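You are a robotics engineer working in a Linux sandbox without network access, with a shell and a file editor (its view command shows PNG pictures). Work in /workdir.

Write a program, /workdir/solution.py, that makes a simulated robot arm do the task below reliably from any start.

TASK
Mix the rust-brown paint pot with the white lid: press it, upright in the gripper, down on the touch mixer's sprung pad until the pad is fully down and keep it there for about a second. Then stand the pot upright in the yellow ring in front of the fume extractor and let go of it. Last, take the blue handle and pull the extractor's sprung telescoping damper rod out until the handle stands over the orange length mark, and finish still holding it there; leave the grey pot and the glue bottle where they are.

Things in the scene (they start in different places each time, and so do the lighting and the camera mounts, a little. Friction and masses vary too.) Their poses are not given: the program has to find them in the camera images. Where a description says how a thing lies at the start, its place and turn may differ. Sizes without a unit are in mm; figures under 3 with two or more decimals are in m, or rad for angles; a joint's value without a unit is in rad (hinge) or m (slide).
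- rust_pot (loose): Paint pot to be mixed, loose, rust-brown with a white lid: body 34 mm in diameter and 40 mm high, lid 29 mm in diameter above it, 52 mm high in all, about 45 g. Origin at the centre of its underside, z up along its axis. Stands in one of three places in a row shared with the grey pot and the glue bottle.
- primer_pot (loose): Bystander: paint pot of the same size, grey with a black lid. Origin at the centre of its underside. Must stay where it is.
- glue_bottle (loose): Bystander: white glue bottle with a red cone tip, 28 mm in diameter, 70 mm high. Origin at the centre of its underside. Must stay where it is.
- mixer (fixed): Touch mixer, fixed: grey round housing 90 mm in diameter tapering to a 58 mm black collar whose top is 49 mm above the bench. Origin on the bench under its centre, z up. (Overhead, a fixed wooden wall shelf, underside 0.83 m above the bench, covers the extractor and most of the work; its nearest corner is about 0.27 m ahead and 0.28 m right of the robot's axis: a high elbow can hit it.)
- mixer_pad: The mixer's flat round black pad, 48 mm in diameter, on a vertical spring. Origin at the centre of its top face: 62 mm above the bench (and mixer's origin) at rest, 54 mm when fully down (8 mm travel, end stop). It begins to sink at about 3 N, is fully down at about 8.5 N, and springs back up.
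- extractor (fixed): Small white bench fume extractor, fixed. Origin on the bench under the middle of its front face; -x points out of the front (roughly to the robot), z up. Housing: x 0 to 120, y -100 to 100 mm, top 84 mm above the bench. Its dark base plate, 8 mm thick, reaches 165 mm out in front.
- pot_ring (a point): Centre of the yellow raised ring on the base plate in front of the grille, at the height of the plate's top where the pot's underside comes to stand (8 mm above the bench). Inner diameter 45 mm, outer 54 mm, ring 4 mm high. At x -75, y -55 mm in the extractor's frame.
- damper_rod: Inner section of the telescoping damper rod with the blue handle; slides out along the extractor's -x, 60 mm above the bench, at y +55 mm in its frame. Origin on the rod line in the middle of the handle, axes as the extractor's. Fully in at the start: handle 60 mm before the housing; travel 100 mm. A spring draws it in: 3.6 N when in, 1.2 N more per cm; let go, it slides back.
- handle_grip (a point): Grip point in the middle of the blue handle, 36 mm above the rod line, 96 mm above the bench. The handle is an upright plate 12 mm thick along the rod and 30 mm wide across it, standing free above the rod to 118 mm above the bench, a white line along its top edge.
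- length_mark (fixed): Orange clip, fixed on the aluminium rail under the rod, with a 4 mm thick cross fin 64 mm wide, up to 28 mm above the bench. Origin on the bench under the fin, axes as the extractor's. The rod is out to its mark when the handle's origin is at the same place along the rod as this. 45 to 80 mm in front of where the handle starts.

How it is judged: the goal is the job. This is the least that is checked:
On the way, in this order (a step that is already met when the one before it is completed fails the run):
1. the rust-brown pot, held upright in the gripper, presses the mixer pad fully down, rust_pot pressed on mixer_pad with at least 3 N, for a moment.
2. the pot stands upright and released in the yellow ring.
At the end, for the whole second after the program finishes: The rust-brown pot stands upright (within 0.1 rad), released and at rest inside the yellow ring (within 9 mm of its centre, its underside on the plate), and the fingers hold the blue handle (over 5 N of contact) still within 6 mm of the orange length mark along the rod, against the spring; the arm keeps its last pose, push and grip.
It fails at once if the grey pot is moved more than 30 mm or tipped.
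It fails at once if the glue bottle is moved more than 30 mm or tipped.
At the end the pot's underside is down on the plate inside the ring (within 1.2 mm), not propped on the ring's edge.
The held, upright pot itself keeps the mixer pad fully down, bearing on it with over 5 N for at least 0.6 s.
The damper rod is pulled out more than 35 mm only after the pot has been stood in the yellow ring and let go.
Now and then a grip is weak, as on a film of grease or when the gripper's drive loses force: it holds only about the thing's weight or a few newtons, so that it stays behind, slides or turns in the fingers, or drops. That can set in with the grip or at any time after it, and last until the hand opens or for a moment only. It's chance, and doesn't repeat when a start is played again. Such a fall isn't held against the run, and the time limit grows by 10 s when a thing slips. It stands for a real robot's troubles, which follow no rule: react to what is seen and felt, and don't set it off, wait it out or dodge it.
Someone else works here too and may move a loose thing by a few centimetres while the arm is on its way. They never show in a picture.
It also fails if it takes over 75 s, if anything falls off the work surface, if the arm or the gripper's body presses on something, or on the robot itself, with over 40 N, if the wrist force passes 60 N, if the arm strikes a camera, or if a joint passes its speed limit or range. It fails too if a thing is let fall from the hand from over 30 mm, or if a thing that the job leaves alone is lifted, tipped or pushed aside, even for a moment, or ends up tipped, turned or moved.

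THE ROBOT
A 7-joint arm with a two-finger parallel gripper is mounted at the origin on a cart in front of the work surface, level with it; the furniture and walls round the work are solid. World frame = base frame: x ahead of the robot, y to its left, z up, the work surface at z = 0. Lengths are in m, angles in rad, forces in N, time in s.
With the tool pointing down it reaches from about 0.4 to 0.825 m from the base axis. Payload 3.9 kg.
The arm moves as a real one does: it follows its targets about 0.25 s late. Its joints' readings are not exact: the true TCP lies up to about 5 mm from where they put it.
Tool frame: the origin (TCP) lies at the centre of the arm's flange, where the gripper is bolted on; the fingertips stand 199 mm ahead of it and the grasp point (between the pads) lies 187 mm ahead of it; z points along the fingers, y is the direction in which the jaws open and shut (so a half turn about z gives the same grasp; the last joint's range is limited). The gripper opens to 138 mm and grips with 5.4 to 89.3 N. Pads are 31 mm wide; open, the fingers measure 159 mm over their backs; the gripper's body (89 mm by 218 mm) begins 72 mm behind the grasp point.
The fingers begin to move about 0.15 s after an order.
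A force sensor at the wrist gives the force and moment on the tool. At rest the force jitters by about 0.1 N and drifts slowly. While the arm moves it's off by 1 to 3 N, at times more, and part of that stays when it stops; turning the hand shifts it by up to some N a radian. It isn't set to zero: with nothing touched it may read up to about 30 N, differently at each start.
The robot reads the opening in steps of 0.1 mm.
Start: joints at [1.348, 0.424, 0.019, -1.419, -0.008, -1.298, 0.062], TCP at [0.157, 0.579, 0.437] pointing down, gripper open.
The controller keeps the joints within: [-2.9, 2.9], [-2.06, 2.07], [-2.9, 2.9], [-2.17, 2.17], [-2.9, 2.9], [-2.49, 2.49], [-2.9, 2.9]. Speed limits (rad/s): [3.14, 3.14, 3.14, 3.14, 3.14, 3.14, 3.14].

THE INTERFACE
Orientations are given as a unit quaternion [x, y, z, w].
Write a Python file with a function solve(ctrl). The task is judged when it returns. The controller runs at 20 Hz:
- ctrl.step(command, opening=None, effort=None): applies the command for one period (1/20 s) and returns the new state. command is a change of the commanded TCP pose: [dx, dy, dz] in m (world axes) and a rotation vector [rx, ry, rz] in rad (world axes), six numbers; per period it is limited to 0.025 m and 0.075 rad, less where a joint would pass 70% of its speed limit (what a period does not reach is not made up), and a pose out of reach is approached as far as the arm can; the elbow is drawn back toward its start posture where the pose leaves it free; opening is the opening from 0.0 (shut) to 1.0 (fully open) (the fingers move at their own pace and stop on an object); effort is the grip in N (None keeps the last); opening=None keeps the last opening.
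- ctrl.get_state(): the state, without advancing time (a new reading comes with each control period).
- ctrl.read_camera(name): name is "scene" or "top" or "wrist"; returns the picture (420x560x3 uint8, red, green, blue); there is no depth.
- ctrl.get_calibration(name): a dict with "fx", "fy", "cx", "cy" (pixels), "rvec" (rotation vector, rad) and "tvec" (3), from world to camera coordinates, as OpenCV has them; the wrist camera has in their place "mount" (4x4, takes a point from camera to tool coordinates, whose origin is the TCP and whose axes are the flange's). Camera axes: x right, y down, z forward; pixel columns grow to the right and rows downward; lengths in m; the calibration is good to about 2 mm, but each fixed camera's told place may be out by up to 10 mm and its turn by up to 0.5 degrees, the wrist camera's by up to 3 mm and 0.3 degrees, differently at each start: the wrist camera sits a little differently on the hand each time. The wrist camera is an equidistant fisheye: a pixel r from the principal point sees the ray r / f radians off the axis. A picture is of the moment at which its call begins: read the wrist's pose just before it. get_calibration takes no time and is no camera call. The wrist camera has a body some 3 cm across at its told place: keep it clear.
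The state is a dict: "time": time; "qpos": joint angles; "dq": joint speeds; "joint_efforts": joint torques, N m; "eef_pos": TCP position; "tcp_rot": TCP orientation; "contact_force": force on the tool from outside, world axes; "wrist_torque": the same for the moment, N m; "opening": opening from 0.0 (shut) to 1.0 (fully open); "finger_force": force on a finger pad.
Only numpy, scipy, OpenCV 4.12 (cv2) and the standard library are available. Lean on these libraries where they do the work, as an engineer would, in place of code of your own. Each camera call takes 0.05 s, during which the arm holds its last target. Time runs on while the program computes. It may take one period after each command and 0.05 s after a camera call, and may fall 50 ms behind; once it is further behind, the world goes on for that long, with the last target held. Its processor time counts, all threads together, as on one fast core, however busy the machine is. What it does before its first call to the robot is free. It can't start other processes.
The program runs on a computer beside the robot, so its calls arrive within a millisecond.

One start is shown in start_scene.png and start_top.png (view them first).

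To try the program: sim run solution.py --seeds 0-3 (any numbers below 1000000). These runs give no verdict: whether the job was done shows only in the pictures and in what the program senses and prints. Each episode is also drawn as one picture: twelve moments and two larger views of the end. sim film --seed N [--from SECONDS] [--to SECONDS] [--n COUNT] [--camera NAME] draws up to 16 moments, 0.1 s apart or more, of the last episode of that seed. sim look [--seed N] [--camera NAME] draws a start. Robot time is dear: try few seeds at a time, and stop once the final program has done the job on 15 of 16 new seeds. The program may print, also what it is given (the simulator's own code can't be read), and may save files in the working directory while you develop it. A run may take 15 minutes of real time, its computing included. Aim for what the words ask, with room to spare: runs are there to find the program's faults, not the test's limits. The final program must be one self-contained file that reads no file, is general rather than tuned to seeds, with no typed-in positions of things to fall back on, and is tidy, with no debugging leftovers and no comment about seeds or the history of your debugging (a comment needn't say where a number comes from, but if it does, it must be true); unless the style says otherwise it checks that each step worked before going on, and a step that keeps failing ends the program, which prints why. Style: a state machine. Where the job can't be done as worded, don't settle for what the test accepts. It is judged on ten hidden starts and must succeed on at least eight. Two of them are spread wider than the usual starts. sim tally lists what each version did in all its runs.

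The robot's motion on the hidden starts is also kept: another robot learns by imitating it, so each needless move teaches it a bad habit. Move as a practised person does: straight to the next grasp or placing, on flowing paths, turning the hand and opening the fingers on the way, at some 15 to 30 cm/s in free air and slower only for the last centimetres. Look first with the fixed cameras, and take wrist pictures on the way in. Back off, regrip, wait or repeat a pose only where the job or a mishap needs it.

View /workdir/start_scene.png

View /workdir/start_top.png

```bash
cd /workdir; ls -la; sim --help; sim run --help; sim look --help; sim film --help; nproc; python3 -V
```

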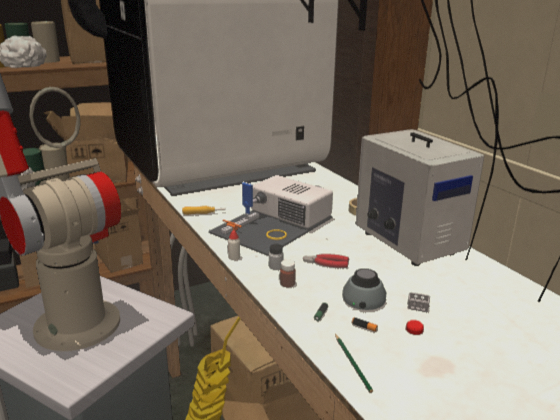

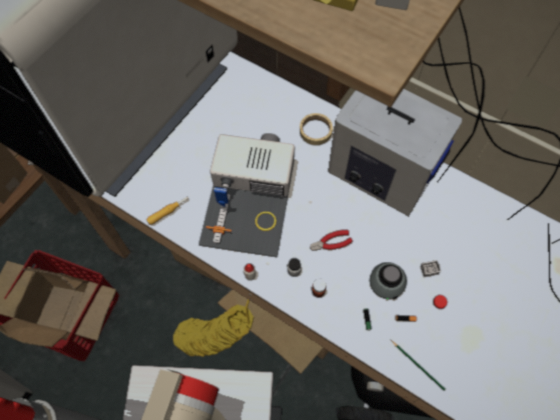

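```text
total 640
drwxr-xr-x  3 agent agent   4096 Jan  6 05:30 .
drwxr-xr-x 23 root  root    4096 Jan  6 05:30 ..
drwxr-xr-x  2 agent agent   4096 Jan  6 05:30 pics
-rw-r--r--  1 agent agent 352484 Jan  1  1970 start_scene.png
-rw-r--r--  1 agent agent 284796 Jan  1  1970 start_top.png
usage: sim [-h] {run,look,film,tally} ...

positional arguments:
  {run,look,film,tally}

options:
  -h, --help            show this help message and exit
usage: sim run [-h] [--seeds SEEDS] [--film] program

positional arguments:
  program

options:
  -h, --help     show this help message and exit
  --seeds SEEDS
  --film
usage: sim look [-h] [--seed SEED] [--camera CAMERA]

options:
  -h, --help       show this help message and exit
  --seed SEED
  --camera CAMERA
usage: sim film [-h] [--seed SEED] [--from START] [--to STOP] [--n N]
                [--camera CAMERA]

options:
  -h, --help       show this help message and exit
  --seed SEED
  --from START
  --to STOP
  --n N
  --camera CAMERA
4
Python 3.13.15
```

```bash
cd /workdir; mkdir -p d; cat > probe.py <<'E'
import numpy as np, cv2, pickle, time, os
def solve(ctrl):
    s=ctrl.get_state()
    D={'s':s}
    for n in ['scene','top','wrist']:
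        D[n]=ctrl.read_camera(n); D[n+'_c']=ctrl.get_calibration(n)
    k=len([f for f in os.listdir('d') if f.startswith('p')])
    pickle.dump(D,open(f'd/p{k}.pkl','wb'))
    if k==0:
        print(s)
        for n in ['scene','top','wrist']: print(n,D[n+'_c'])
E
sim run probe.py --seeds 0-0; ls d pics; sim look --seed 1; sim tally
```

```text
seed 0: ran (1.45 s)
  peaks (forces smoothed over 0.04 s; joint_speed as a share of its limit): {'wrist_N': 0.56, 'joint_speed': 0.01}
  printed:
    {'time': 0.0, 'qpos': array([ 1.34723403,  0.43373487,  0.02603124, -1.42049822, -0.0051418 ,
           -1.29478671,  0.06583431]), 'dq': array([-0.00335595, -0.01144467, -0.00353504,  0.00900154, -0.00057641,
            0.01647152, -0.00149981]), 'joint_efforts': array([ -0.05305838, -28.16189984,  -1.63835177,  20.38270447,
            -0.98267362,  -0.14392778,   0.06122405]), 'eef_pos': array([0.15442609, 0.58228841, 0.43080237]), 'tcp_rot': array([ 7.94109774e-01,  6.07756028e-01, -4.71768588e-03,  1.41433983e-04]), 'contact_force': array([  7.15203386,  13.69398292, -22.93408908]), 'wrist_torque': array([ 0.35437916, -0.4387588 , -0.15387142]), 'finger_force': 0.0, 'opening': 1.0000436109899693}
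    scene {'fx': 536.7827971954766, 'fy': 536.7827971954766, 'cx': 286.59337953903685, 'cy': 210.91975459844357, 'rvec': array([ 1.75291429, -1.05432084,  0.64573952]), 'tvec': array([-0.39907303,  0.22576985,  1.03319373])}
    top {'fx': 559.2657388239771, 'fy': 559.2657388239771, 'cx': 289.00444594229606, 'cy': 207.6165583355118, 'rvec': array([ 2.01422555, -1.94073838,  0.4321405 ]), 'tvec': array([-0.17271552,  0.50147285,  1.17477542])}
    wrist {'fx': 325.66516559734185, 'fy': 325.66516559734185, 'cx': 282.17271743578766, 'cy': 209.3063010753054, 'mount': array([[ 4.53632897e-05, -9.61925454e-01, -2.73311945e-01,
             8.19449392e-02],
           [ 9.99999238e-01, -2.93614156e-04,  1.19935551e-03,
             2.07023370e-02],
           [-1.23393885e-03, -2.73311791e-01,  9.61924707e-01,
             2.03158176e-02],
           [ 0.00000000e+00,  0.00000000e+00,  0.00000000e+00,
             1.00000000e+00]])}
1 run
d:
p0.pkl

pics:
picture: /workdir/pics/look_1.png
version 1, probe.py: 1 runs, on seeds 0; peak wrist force 1 N, highest fall 0 mm, largest shift of a thing to be left alone 0 mm
The program as it stands hasn't run.
```

```bash
cd /workdir; cat > v.py <<'E'
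import pickle,cv2,numpy as np
from scipy.spatial.transform import Rotation as R
D=pickle.load(open('d/p0.pkl','rb'))
for n in ['scene','top']:
    c=D[n+'_c']; Rm=R.from_rotvec(c['rvec']).as_matrix(); print(n,-Rm.T@c['tvec'],Rm[2])
print(R.from_quat(D['s']['tcp_rot']).as_matrix())
a=cv2.resize(D['scene'][150:350,160:460],None,fx=4,fy=4,interpolation=cv2.INTER_CUBIC)
b=cv2.resize(D['top'][120:320,160:460],None,fx=4,fy=4,interpolation=cv2.INTER_CUBIC)
cv2.imwrite('a.png',np.vstack([a,b])[...,::-1]); cv2.imwrite('b.png',cv2.resize(D['wrist'],None,fx=2,fy=2)[...,::-1])
E
python3 v.py
```

View /workdir/a.png

View /workdir/b.png

View /workdir/pics/look_1.png

```text
scene [-0.54124254 -0.78271682  0.6100258 ] [ 0.79230419  0.45776606 -0.40336622]
top [-0.03538446 -0.17152028  1.27700106] [ 0.42216182  0.01364883 -0.90641773]
[[ 0.26122071  0.96525134 -0.00732081]
 [ 0.96524867 -0.26126518 -0.00595903]
 [-0.00766464 -0.00550978 -0.99995545]]
```

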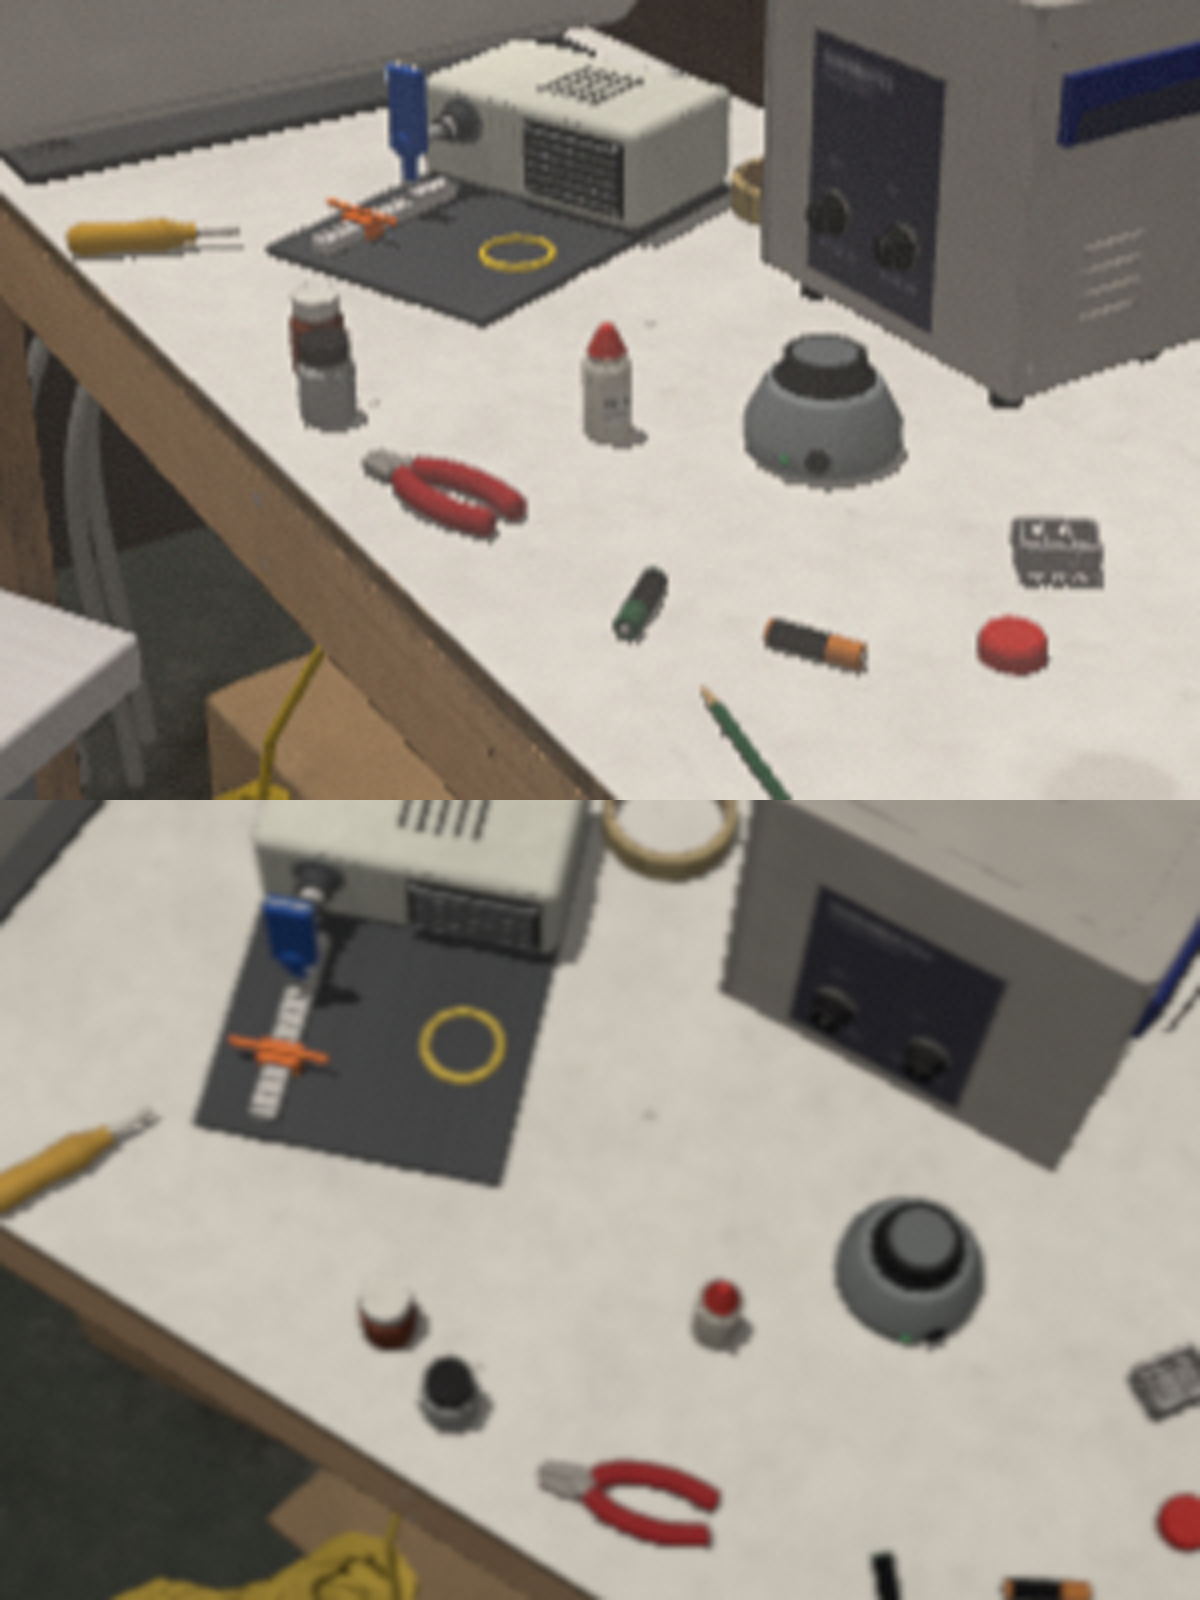

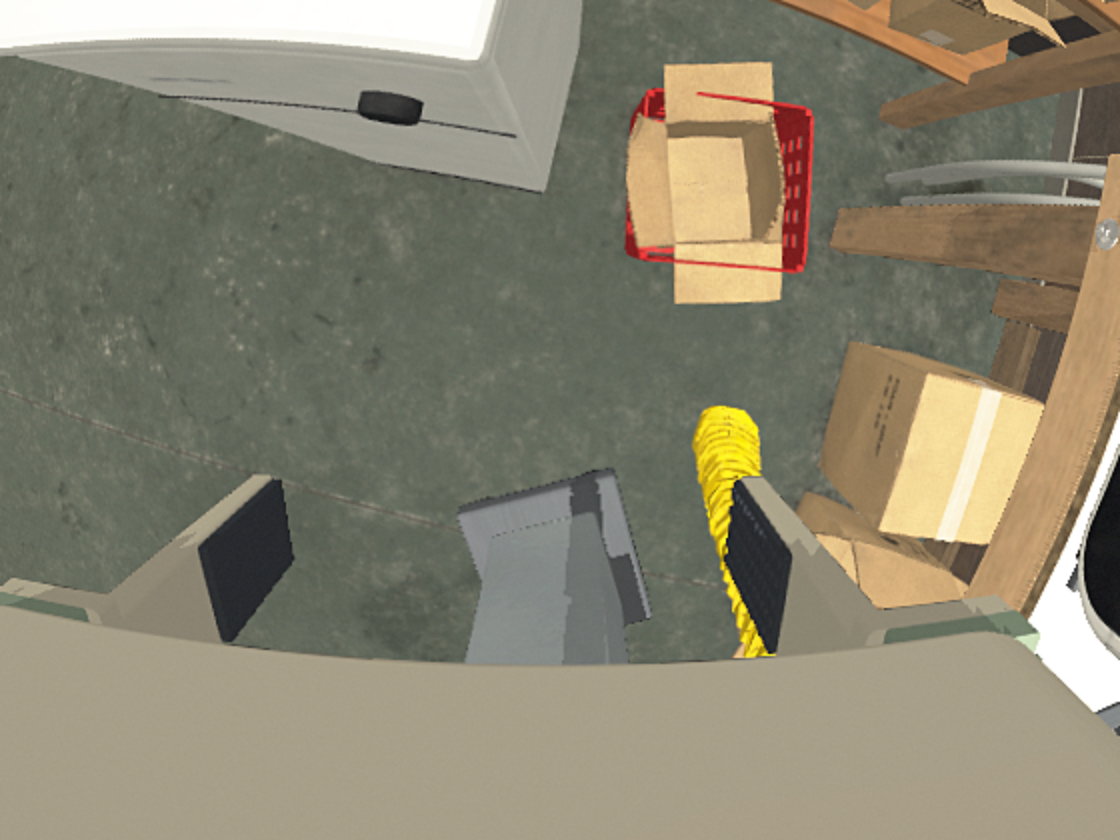

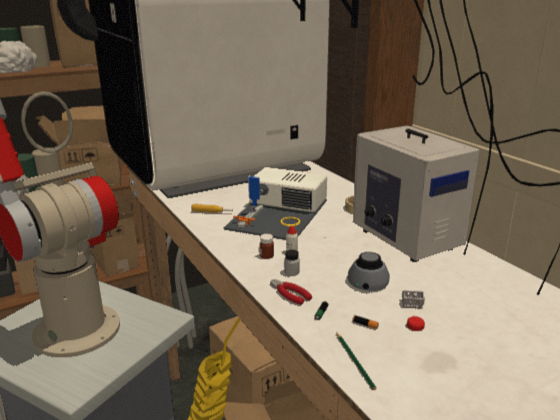

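```bash
cd /workdir; sim run probe.py --seeds 1-15 | grep -c ran; cat > v.py <<'E'
import pickle,cv2,numpy as np
from scipy.spatial.transform import Rotation as R
def ortho(img,c,z=0,x0=.25,x1=.85,y0=-.42,y1=.38,res=.0016):
    X,Y=np.meshgrid(np.arange(x1,x0,-res),np.arange(y1,y0,-res),indexing='ij')
    P=np.stack([X,Y,X*0+z],-1)@R.from_rotvec(c['rvec']).as_matrix().T+c['tvec']
    return cv2.remap(img,(P[...,0]/P[...,2]*c['fx']+c['cx']).astype('f4'),(P[...,1]/P[...,2]*c['fy']+c['cy']).astype('f4'),cv2.INTER_CUBIC)
A=[];B=[]
for k in range(16):
    D=pickle.load(open(f'd/p{k}.pkl','rb'))
    A.append(ortho(D['top'],D['top_c'])); B.append(cv2.resize(D['scene'][150:350,170:440],None,fx=1.8,fy=1.8,interpolation=cv2.INTER_CUBIC))
    print(D['s']['eef_pos'].round(3),D['s']['qpos'].round(2))
for n,A in (('a',A),('b',B)):
    cv2.imwrite(n+'.png',np.vstack([np.hstack(A[i:i+4]) for i in range(0,16,4)])[...,::-1])
E
python3 v.py
```

View /workdir/a.png

View /workdir/b.png

```text
15
[0.154 0.582 0.431] [ 1.35  0.43  0.03 -1.42 -0.01 -1.29  0.07]
[0.154 0.582 0.431] [ 1.35  0.43  0.03 -1.42 -0.01 -1.29  0.07]
[0.154 0.582 0.431] [ 1.35  0.43  0.03 -1.42 -0.01 -1.29  0.07]
[0.154 0.582 0.431] [ 1.35  0.43  0.03 -1.42 -0.01 -1.29  0.07]
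[0.154 0.582 0.431] [ 1.35  0.43  0.03 -1.42 -0.01 -1.29  0.07]
[0.154 0.582 0.431] [ 1.35  0.43  0.03 -1.42 -0.01 -1.29  0.07]
[0.154 0.582 0.431] [ 1.35  0.43  0.03 -1.42 -0.01 -1.29  0.07]
[0.154 0.582 0.431] [ 1.35  0.43  0.03 -1.42 -0.01 -1.29  0.07]
[0.154 0.582 0.431] [ 1.35  0.43  0.03 -1.42 -0.01 -1.29  0.07]
[0.154 0.582 0.431] [ 1.35  0.43  0.03 -1.42 -0.01 -1.29  0.07]
[0.154 0.582 0.431] [ 1.35  0.43  0.03 -1.42 -0.01 -1.29  0.07]
[0.154 0.582 0.431] [ 1.35  0.43  0.03 -1.42 -0.01 -1.29  0.07]
[0.154 0.582 0.431] [ 1.35  0.43  0.03 -1.42 -0.01 -1.29  0.07]
[0.154 0.582 0.431] [ 1.35  0.43  0.03 -1.42 -0.01 -1.29  0.07]
[0.154 0.582 0.431] [ 1.35  0.43  0.03 -1.42 -0.01 -1.29  0.07]
[0.154 0.582 0.431] [ 1.35  0.43  0.03 -1.42 -0.01 -1.29  0.07]
```

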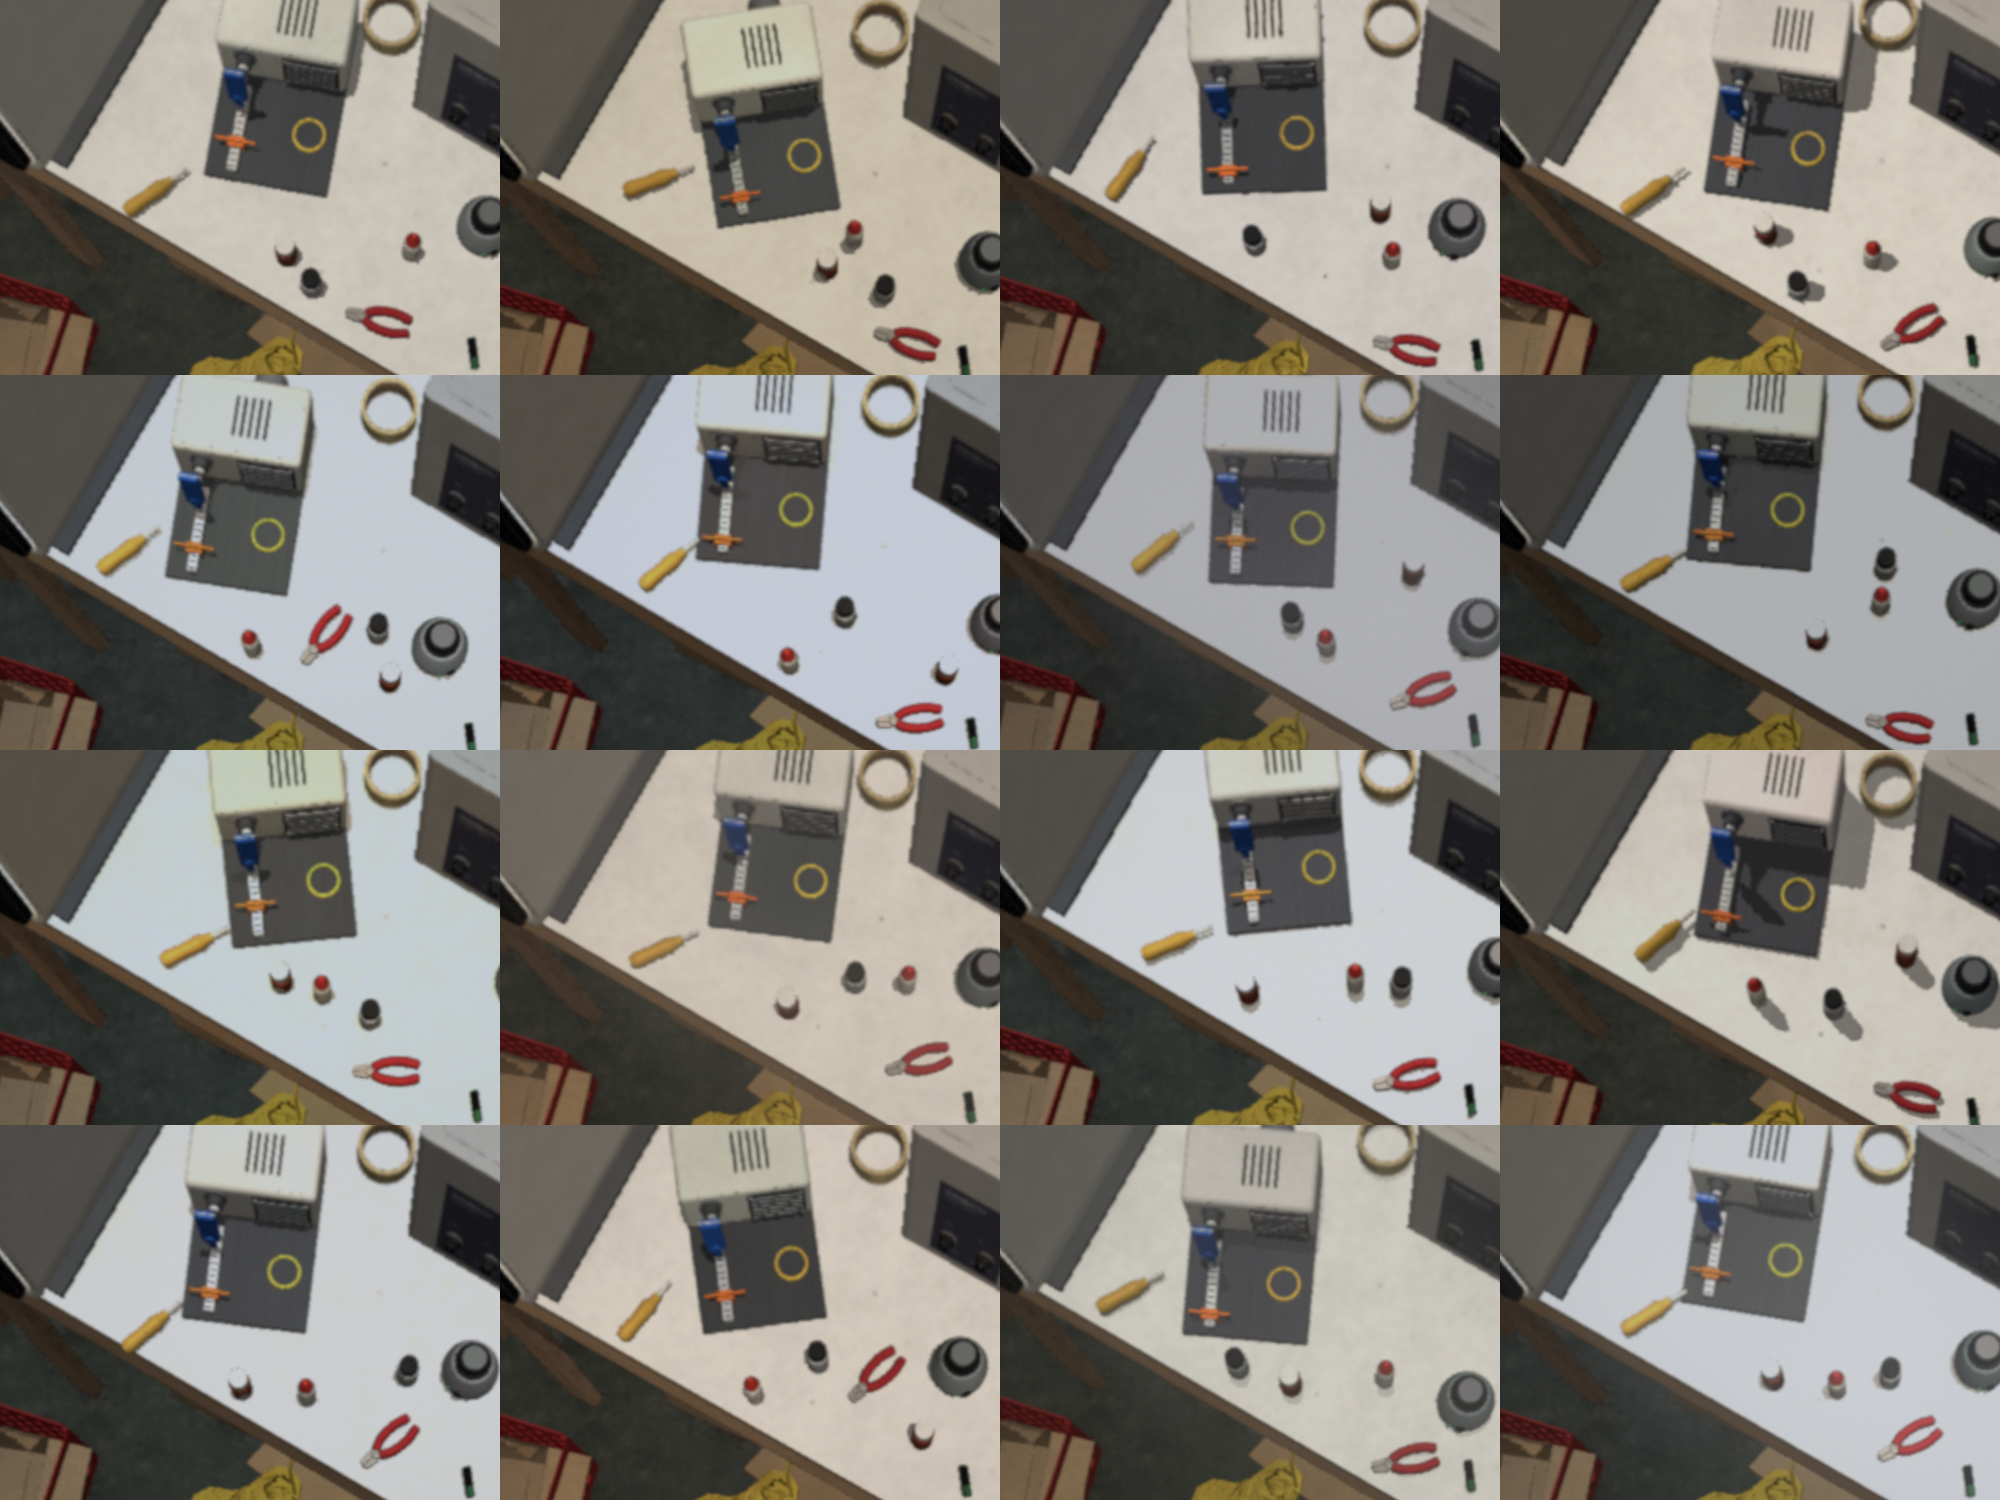

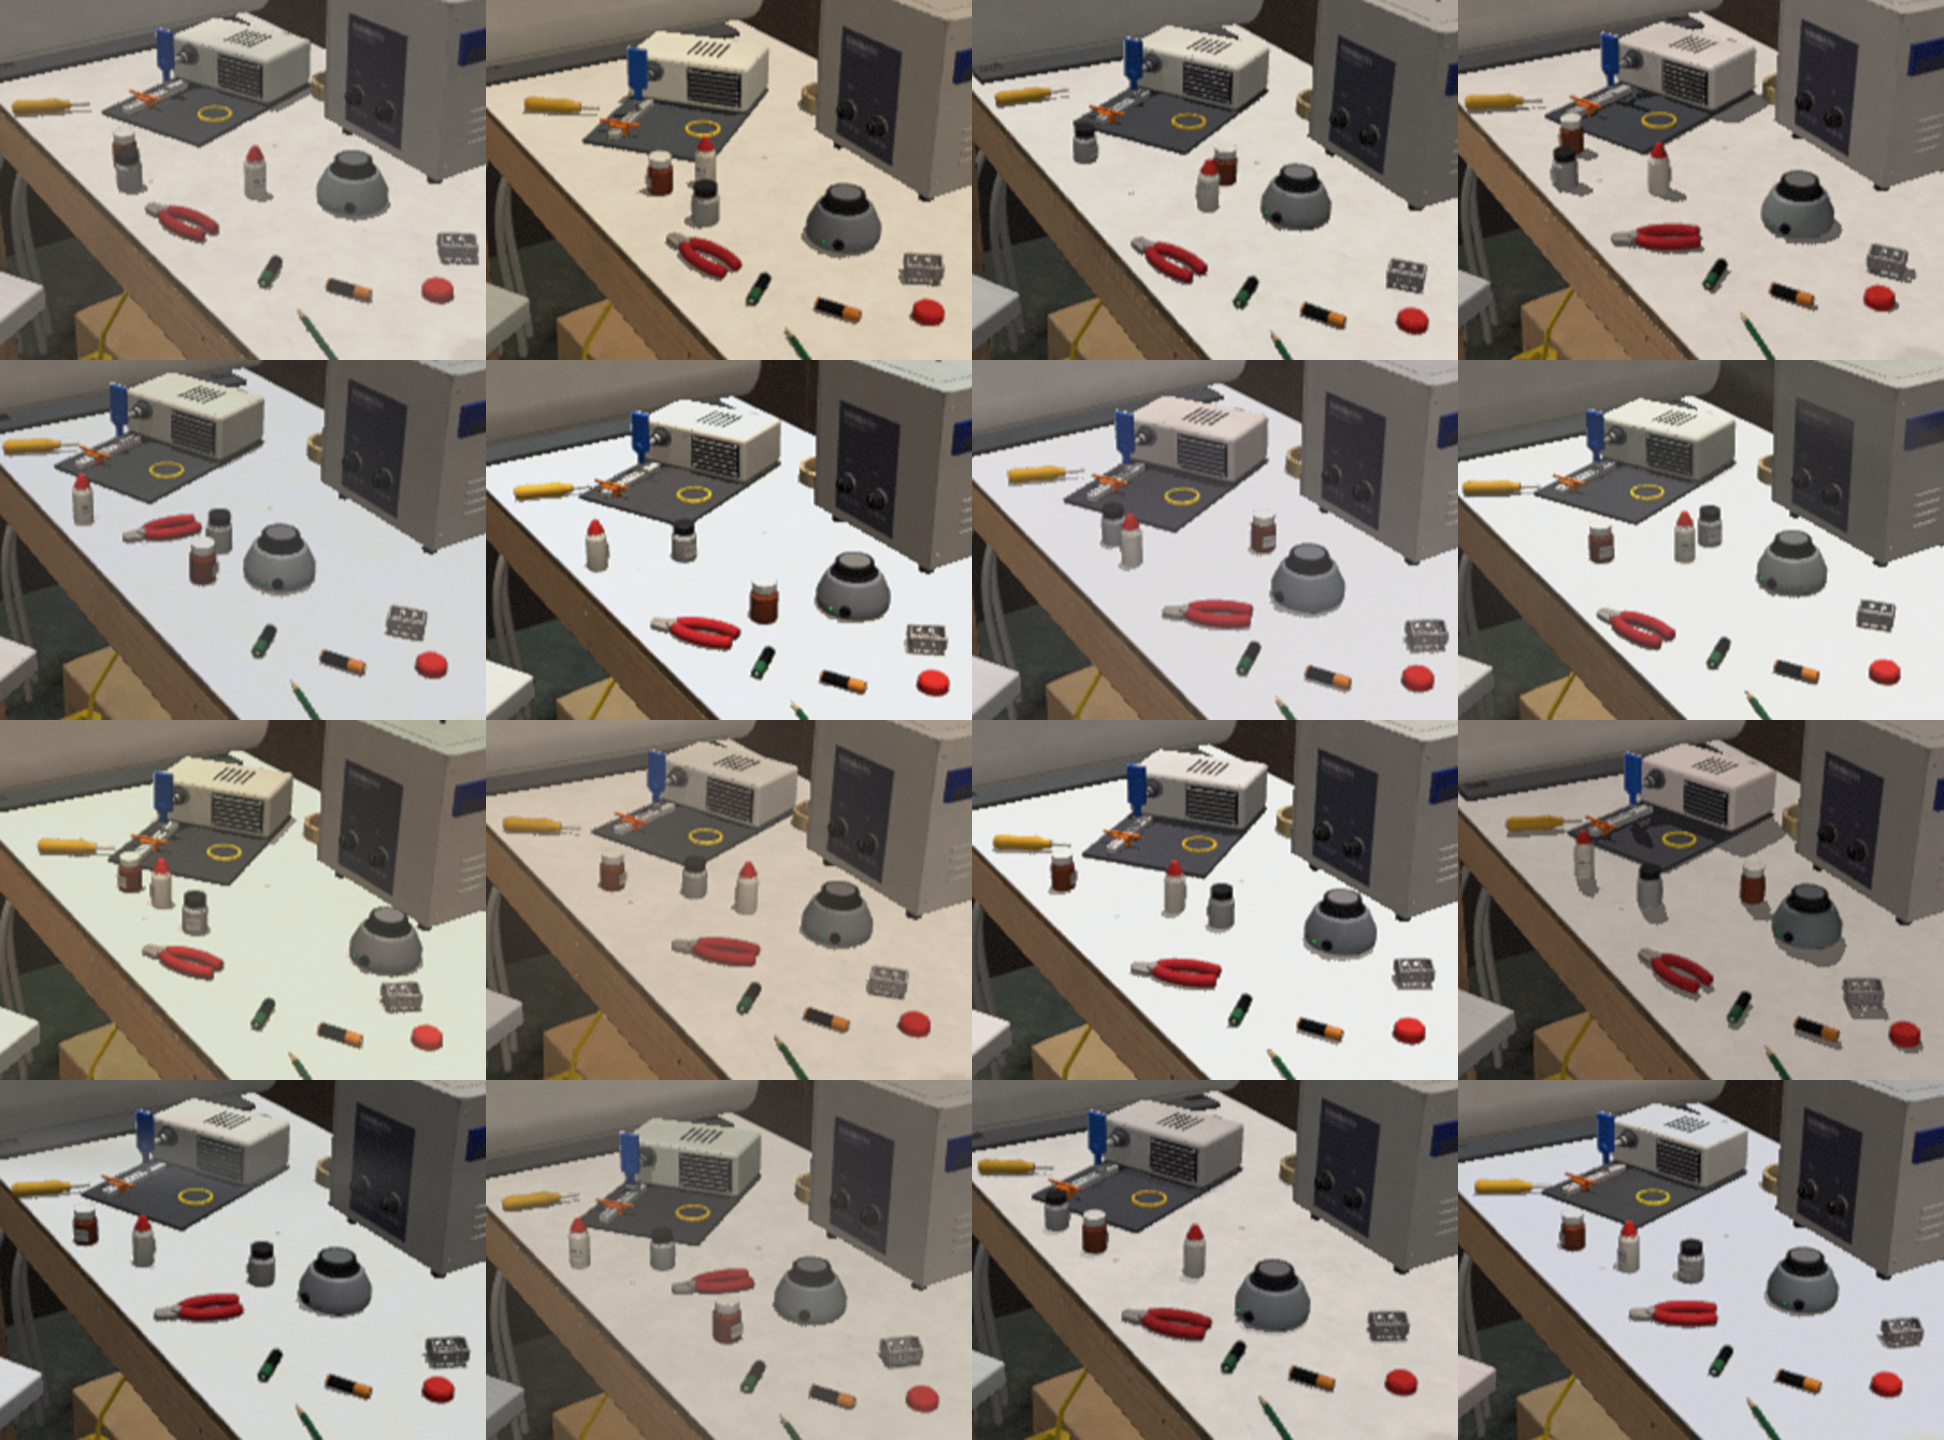

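```bash
cd /workdir; cat > v.py <<'E'
import pickle,cv2,numpy as np
D=pickle.load(open('d/p0.pkl','rb'))
a=cv2.resize(D['scene'][110:290,330:510],None,fx=5,fy=5,interpolation=cv2.INTER_CUBIC)
b=cv2.resize(D['top'][60:240,310:490],None,fx=5,fy=5,interpolation=cv2.INTER_CUBIC)
cv2.imwrite('a.png',np.hstack([a,b])[...,::-1])
E
python3 v.py
```

View /workdir/a.png

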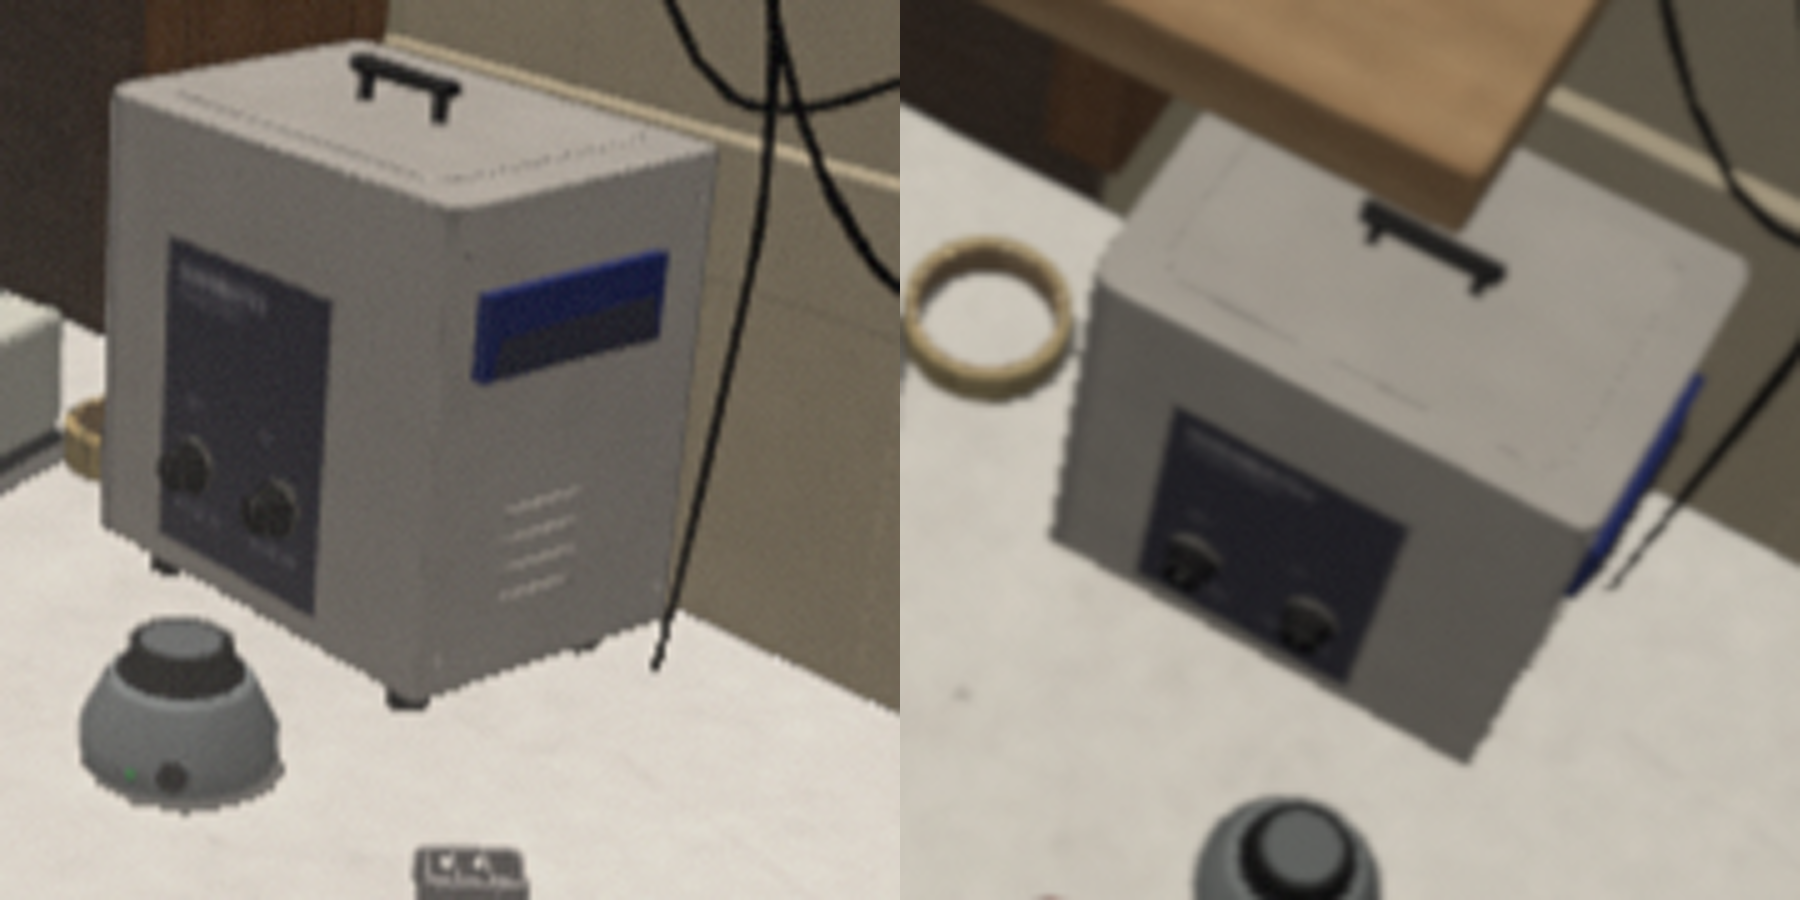

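```bash
cd /workdir; cat > v.py <<'E'
import pickle,cv2,numpy as np
from scipy.spatial.transform import Rotation as R
D=pickle.load(open('d/p0.pkl','rb'))
def P(c): return np.array([[c['fx'],0,c['cx']],[0,c['fy'],c['cy']],[0,0,1]])@np.c_[R.from_rotvec(c['rvec']).as_matrix(),c['tvec']]
for a,b in [((114,92),(1098,275)),((450,210),(1588,532)),((715,150),(1748,268)),((102,522),(1052,538)),((425,698),(1468,765)),((182,637),(1302,845)),((405,75),(1432,240))]:
    a=np.array(a)/5+[330,110]-.4; b=(np.array(b)-[900,0])/5+[310,60]-.4
    X=cv2.triangulatePoints(P(D['scene_c']),P(D['top_c']),a,b)[:,0]; print((X[:3]/X[3]).round(3))
E
python3 v.py
```

```text
[ 0.67  -0.28   0.255]
[ 0.55  -0.484  0.254]
[ 0.686 -0.566  0.253]
[ 0.668 -0.279  0.022]
[ 0.551 -0.487  0.019]
[ 0.486 -0.394  0.061]
[ 0.68  -0.422  0.275]
```

```bash
cd /workdir; cat > v.py <<'E'
import pickle,cv2,numpy as np
from scipy.spatial.transform import Rotation as R
def ortho(img,c,z=0,x0=.30,x1=.72,y0=-.52,y1=.22,res=.0015):
    X,Y=np.meshgrid(np.arange(x1,x0,-res),np.arange(y1,y0,-res),indexing='ij')
    P=np.stack([X,Y,X*0+z],-1)@R.from_rotvec(c['rvec']).as_matrix().T+c['tvec']
    return cv2.remap(img,(P[...,0]/P[...,2]*c['fx']+c['cx']).astype('f4'),(P[...,1]/P[...,2]*c['fy']+c['cy']).astype('f4'),cv2.INTER_CUBIC)
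A=[]
for k in range(16):
    D=pickle.load(open(f'd/p{k}.pkl','rb'))
    o=ortho(D['top'],D['top_c']).astype('f4'); f=o.reshape(-1,3)
    g=f.sum(1); w=np.median(f[g>np.percentile(g,60)],0)
    t=D['top'].reshape(-1,3); b=np.percentile(t,0.3,axis=0)
    print(k,w,b)
    A.append(np.clip((o-b)/(w-b)*220,0,255).astype('u1'))
cv2.imwrite('a.png',np.vstack([np.hstack(A[i:i+4]) for i in range(0,16,4)])[...,::-1])
E
python3 v.py
```

View /workdir/a.png

```text
0 [202. 197. 185.] [4. 4. 4.]
1 [200. 190. 171.] [3. 3. 3.]
2 [204. 198. 189.] [3. 3. 4.]
3 [212. 204. 190.] [3. 3. 3.]
4 [196. 202. 209.] [3. 3. 3.]
5 [196. 202. 213.] [2. 2. 2.]
6 [174. 175. 179.] [2. 2. 2.]
7 [173. 175. 179.] [1. 1. 2.]
8 [196. 205. 208.] [3. 3. 3.]
9 [204. 194. 180.] [8. 7. 7.]
10 [204. 208. 211.] [2. 2. 2.]
11 [204. 199. 189.] [2. 2. 3.]
12 [202. 205. 207.] [2. 2. 2.]
13 [208. 199. 185.] [4. 3. 4.]
14 [202. 198. 188.] [11. 10.  9.]
15 [201. 204. 208.] [10.  9.  8.]
```

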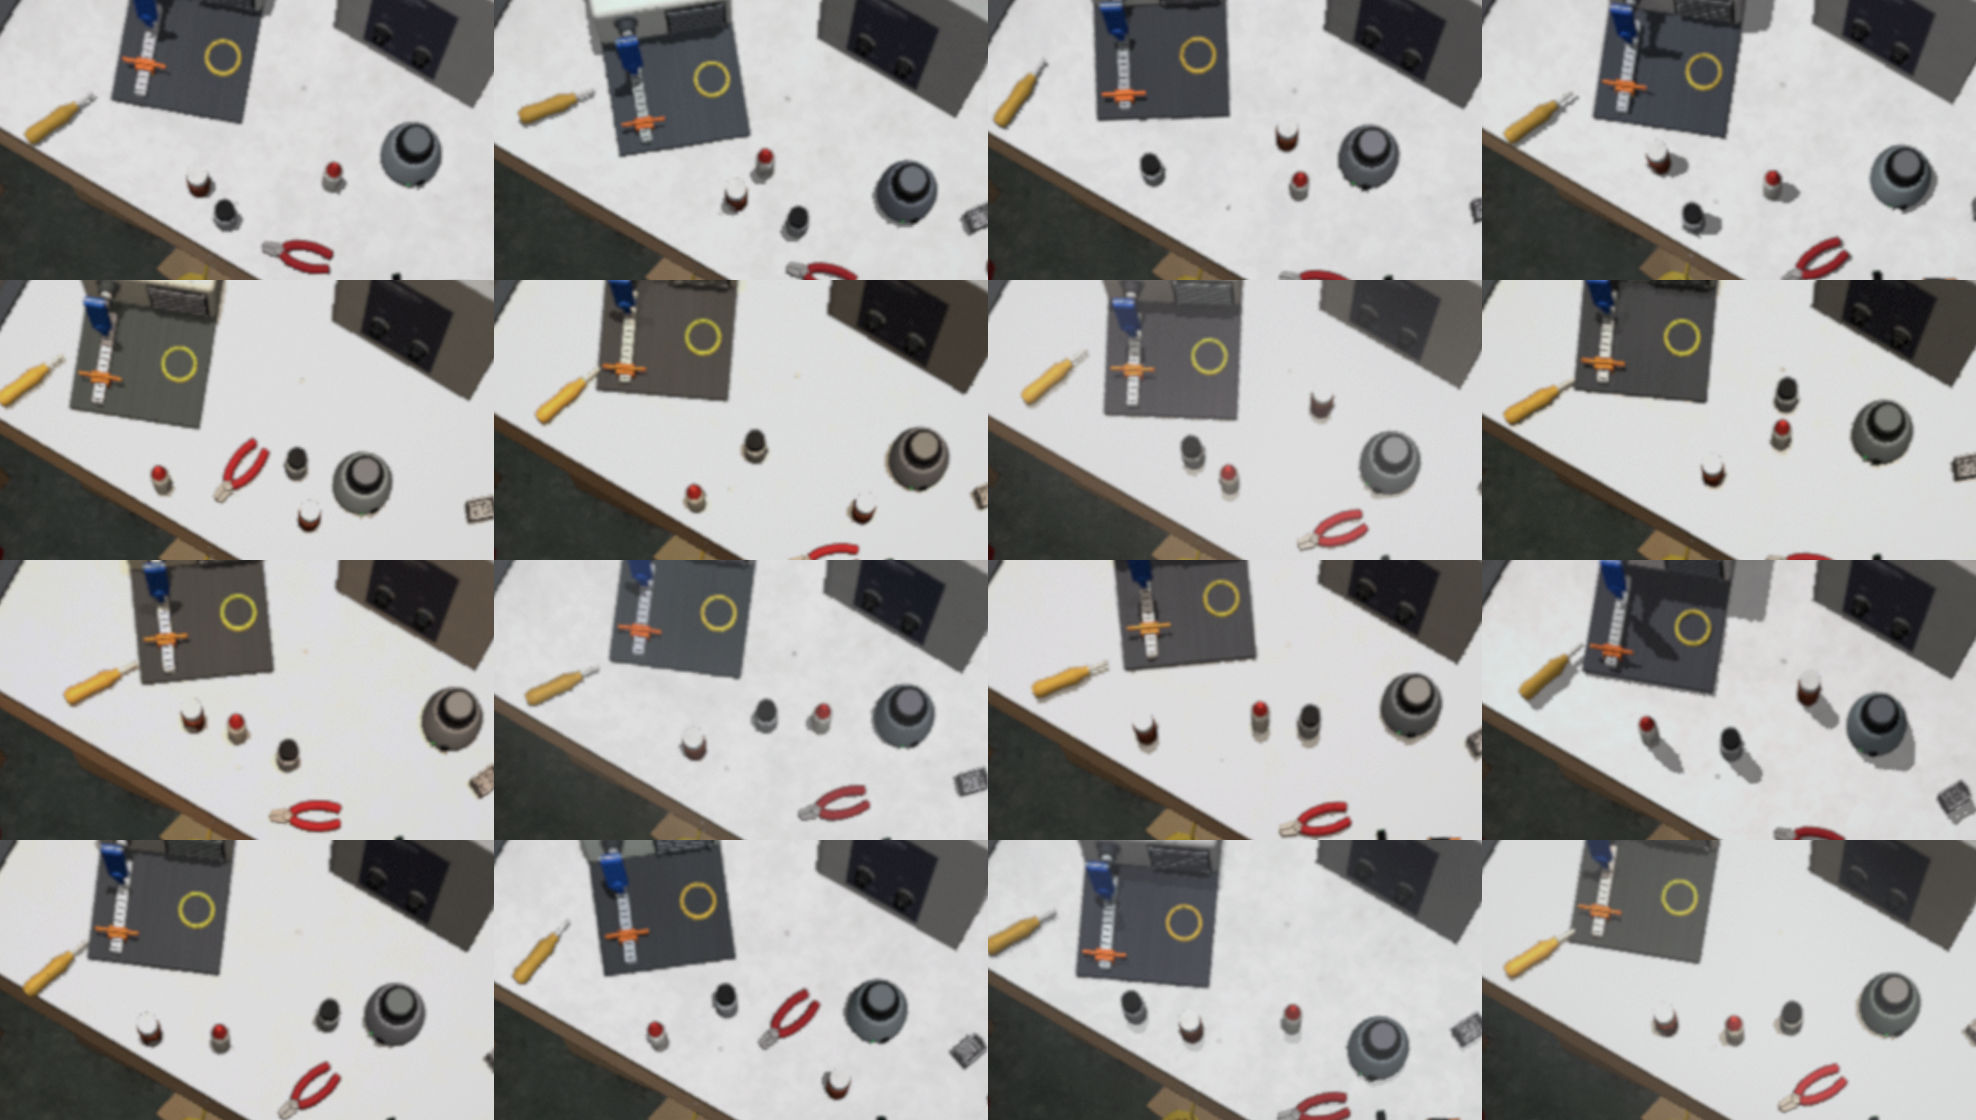

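```bash
cd /workdir; cat > vis0.py <<'E'
import pickle,cv2,numpy as np,time
from scipy.spatial.transform import Rotation as R
class View:
    def __init__(s,img,c):
        s.img=img;s.c=c;s.R=R.from_rotvec(c['rvec']).as_matrix();s.eye=-s.R.T@c['tvec']
    def project(s,P):
        P=(P-s.eye)@s.R.T;c=s.c
        return P[...,:2]/P[...,2:]*[c['fx'],c['fy']]+[c['cx'],c['cy']]
    def plan(s,lo,hi,res,z=0):
        X,Y=np.meshgrid(np.arange(lo[0],hi[0],res),np.arange(lo[1],hi[1],res),indexing='ij')
        uv=s.project(np.stack([X,Y,X*0+z],-1)).astype('f4')
        return cv2.remap(s.img,uv,None,cv2.INTER_LINEAR)
BENCH=(220,220,220)
SH={'rust':[(0,.040,.017,.017,(75,35,25),(130,60,40)),(.040,.052,.0145,.0145,(140,140,140),(220,220,220))],
'grey':[(0,.040,.017,.017,(95,95,95),(140,140,140)),(.040,.052,.0145,.0145,(25,25,25),(50,50,50))],
'glue':[(0,.048,.014,.014,(140,138,132),(210,210,205)),(.048,.070,.011,.003,(170,40,35),(190,45,40))],
'mixer':[(0,.036,.045,.031,(100,103,106),(130,133,136)),(.036,.049,.029,.029,(25,25,25),(35,35,35)),(.054,.062,.024,.024,(50,50,50),(120,120,120))],
'ring':[(.008,.012,.027,.027,(200,175,50),(200,175,50)),(.012,.012,.0225,.0225,(70,70,70),(70,70,70))]}
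def feat(im):
    return cv2.transform(im.astype('f4'),np.array([[1/3,1/3,1/3],[2,-2,0],[0,1,-1]],'f4'))
def template(kind,eye,at,res):
    discs=[]
    for z0,z1,r0,r1,side,top in SH[kind]:
        n=int((z1-z0)/.002)+2
        for i,(z,r) in enumerate(zip(np.linspace(z0,z1,n),np.linspace(r0,r1,n))):
            k=eye[2]/(eye[2]-z); discs.append(((at-eye[:2])*(k-1)/res,r*k/res,top if i==n-1 else side))
    m=.006/res
    lo=np.floor(np.min([c-r-m for c,r,_ in discs],0));hi=np.ceil(np.max([c+r+m for c,r,_ in discs],0))
    n=(hi-lo+1).astype(int)
    T=np.full((*n,3),(70,70,70) if kind=='ring' else BENCH,'u1');M=np.zeros(n,'u1')
    for c,r,col in discs:
        p=tuple(((c-lo)[::-1]*16).round().astype(int))
        cv2.circle(T,p,int((r-.4)*16),col,-1,cv2.LINE_AA,4);cv2.circle(M,p,int((r+m)*16),1,-1,8,4)
    return cv2.GaussianBlur(T,(0,0),.8),M,-lo
if __name__=='__main__':
  A=[]
  for k in range(16):
    D=pickle.load(open(f'd/p{k}.pkl','rb'));v=View(D['top'],D['top_c'])
    t=time.process_time()
    lo=np.array([.25,-.58]);hi=np.array([.8,.25]);res=.002
    o=v.plan(lo,hi,res);F=feat(o);out=[]
    for kind in SH:
        T,M,off=template(kind,v.eye,np.array([.48,-.2]),res)
        S=np.nan_to_num(cv2.matchTemplate(F,feat(T),cv2.TM_CCOEFF_NORMED,mask=M.astype('f4')),posinf=0,neginf=0)
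        _,s,_,p=cv2.minMaxLoc(S);cv2.circle(S,p,15,0,-1);_,s2,_,p2=cv2.minMaxLoc(S)
        q=np.array(p[::-1])+off;out.append(f'{kind} {(lo+q*res).round(3)} {s:.2f}/{s2:.2f}')
        cv2.putText(o,kind,(int(q[1]),int(q[0])),0,.4,(0,200,0))
    print(k,*out,round(time.process_time()-t,3));A.append(o)
  cv2.imwrite('a.png',np.vstack([np.hstack(A[i:i+4]) for i in range(0,16,4)])[...,::-1])
E
python3 vis0.py
```

```text
0 rust [ 0.44  -0.078] 0.85/0.64 grey [ 0.386 -0.118] 0.88/0.65 glue [ 0.444 -0.278] 0.91/0.78 mixer [ 0.488 -0.398] 0.83/0.50 ring [ 0.63  -0.114] 0.85/0.24 0.331
1 rust [ 0.418 -0.142] 0.86/0.64 grey [ 0.374 -0.234] 0.90/0.61 glue [ 0.464 -0.186] 0.87/0.80 mixer [ 0.43  -0.398] 0.82/0.52 ring [ 0.598 -0.106] 0.84/0.27 0.322
2 rust [ 0.51  -0.228] 0.92/0.63 grey [ 0.456 -0.024] 0.89/0.64 glue [ 0.43  -0.248] 0.90/0.78 mixer [ 0.484 -0.35 ] 0.86/0.52 ring [ 0.634 -0.094] 0.83/0.23 0.321
3 rust [ 0.474 -0.046] 0.79/0.63 grey [ 0.382 -0.096] 0.84/0.64 glue [ 0.432 -0.216] 0.86/0.77 mixer [ 0.452 -0.412] 0.81/0.50 ring [ 0.61  -0.112] 0.85/0.21 0.335
4 rust [ 0.358 -0.244] 0.92/0.68 grey [ 0.434 -0.224] 0.95/0.63 glue [ 0.41  -0.018] 0.87/0.80 mixer [ 0.414 -0.324] 0.86/0.50 ring [ 0.59  -0.048] 0.80/0.23 0.33
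5 rust [ 0.37  -0.332] 0.87/0.66 grey [ 0.46 -0.17] 0.94/0.59 glue [ 0.38 -0.08] 0.92/0.79 mixer [ 0.45  -0.416] 0.82/0.51 ring [ 0.63  -0.092] 0.77/0.22 0.326
6 rust [ 0.53 -0.28] 0.89/0.66 grey [ 0.45  -0.086] 0.94/0.68 glue [ 0.41 -0.14] 0.92/0.79 mixer [ 0.444 -0.382] 0.82/0.54 ring [ 0.602 -0.112] 0.84/0.21 0.321
7 rust [ 0.426 -0.126] 0.92/0.66 grey [ 0.536 -0.236] 0.96/0.61 glue [ 0.478 -0.228] 0.91/0.80 mixer [ 0.49 -0.38] 0.82/0.54 ring [ 0.63 -0.08] 0.85/0.23 0.317
8 rust [ 0.478 -0.07 ] 0.90/0.65 grey [ 0.416 -0.212] 0.93/0.65 glue [ 0.456 -0.134] 0.93/0.78 mixer [ 0.48  -0.458] 0.78/0.52 ring [ 0.638 -0.136] 0.81/0.23 0.328
9 rust [ 0.436 -0.08 ] 0.89/0.65 grey [ 0.476 -0.186] 0.95/0.63 glue [ 0.472 -0.272] 0.88/0.78 mixer [ 0.484 -0.394] 0.85/0.51 ring [ 0.636 -0.116] 0.82/0.24 0.325
10 rust [ 0.458 -0.016] 0.85/0.67 grey [ 0.466 -0.262] 0.92/0.70 glue [ 0.474 -0.188] 0.89/0.80 mixer [ 0.5   -0.414] 0.76/0.56 ring [ 0.66 -0.13] 0.82/0.23 0.32
11 rust [ 0.518 -0.27 ] 0.87/0.67 grey [ 0.432 -0.154] 0.88/0.67 glue [ 0.3  -0.55] 0.80/0.79 mixer [ 0.47  -0.374] 0.83/0.51 ring [ 0.616 -0.096] 0.81/0.22 0.318
12 rust [ 0.426 -0.004] 0.88/0.66 grey [ 0.446 -0.272] 0.92/0.60 glue [ 0.412 -0.108] 0.90/0.80 mixer [ 0.456 -0.37 ] 0.84/0.51 ring [ 0.612 -0.074] 0.84/0.23 0.324
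13 rust [ 0.346 -0.294] 0.84/0.63 grey [ 0.468 -0.126] 0.95/0.62 glue [ 0.414 -0.022] 0.90/0.76 mixer [ 0.462 -0.354] 0.84/0.50 ring [ 0.626 -0.086] 0.81/0.23 0.31
14 rust [ 0.43  -0.084] 0.89/0.65 grey [0.458 0.002] 0.88/0.64 glue [ 0.44  -0.236] 0.89/0.78 mixer [ 0.406 -0.364] 0.86/0.52 ring [ 0.592 -0.074] 0.85/0.22 0.329
15 rust [ 0.442 -0.054] 0.91/0.63 grey [ 0.442 -0.244] 0.93/0.59 glue [ 0.424 -0.158] 0.91/0.79 mixer [ 0.472 -0.392] 0.80/0.52 ring [ 0.63  -0.076] 0.83/0.22 0.329
```

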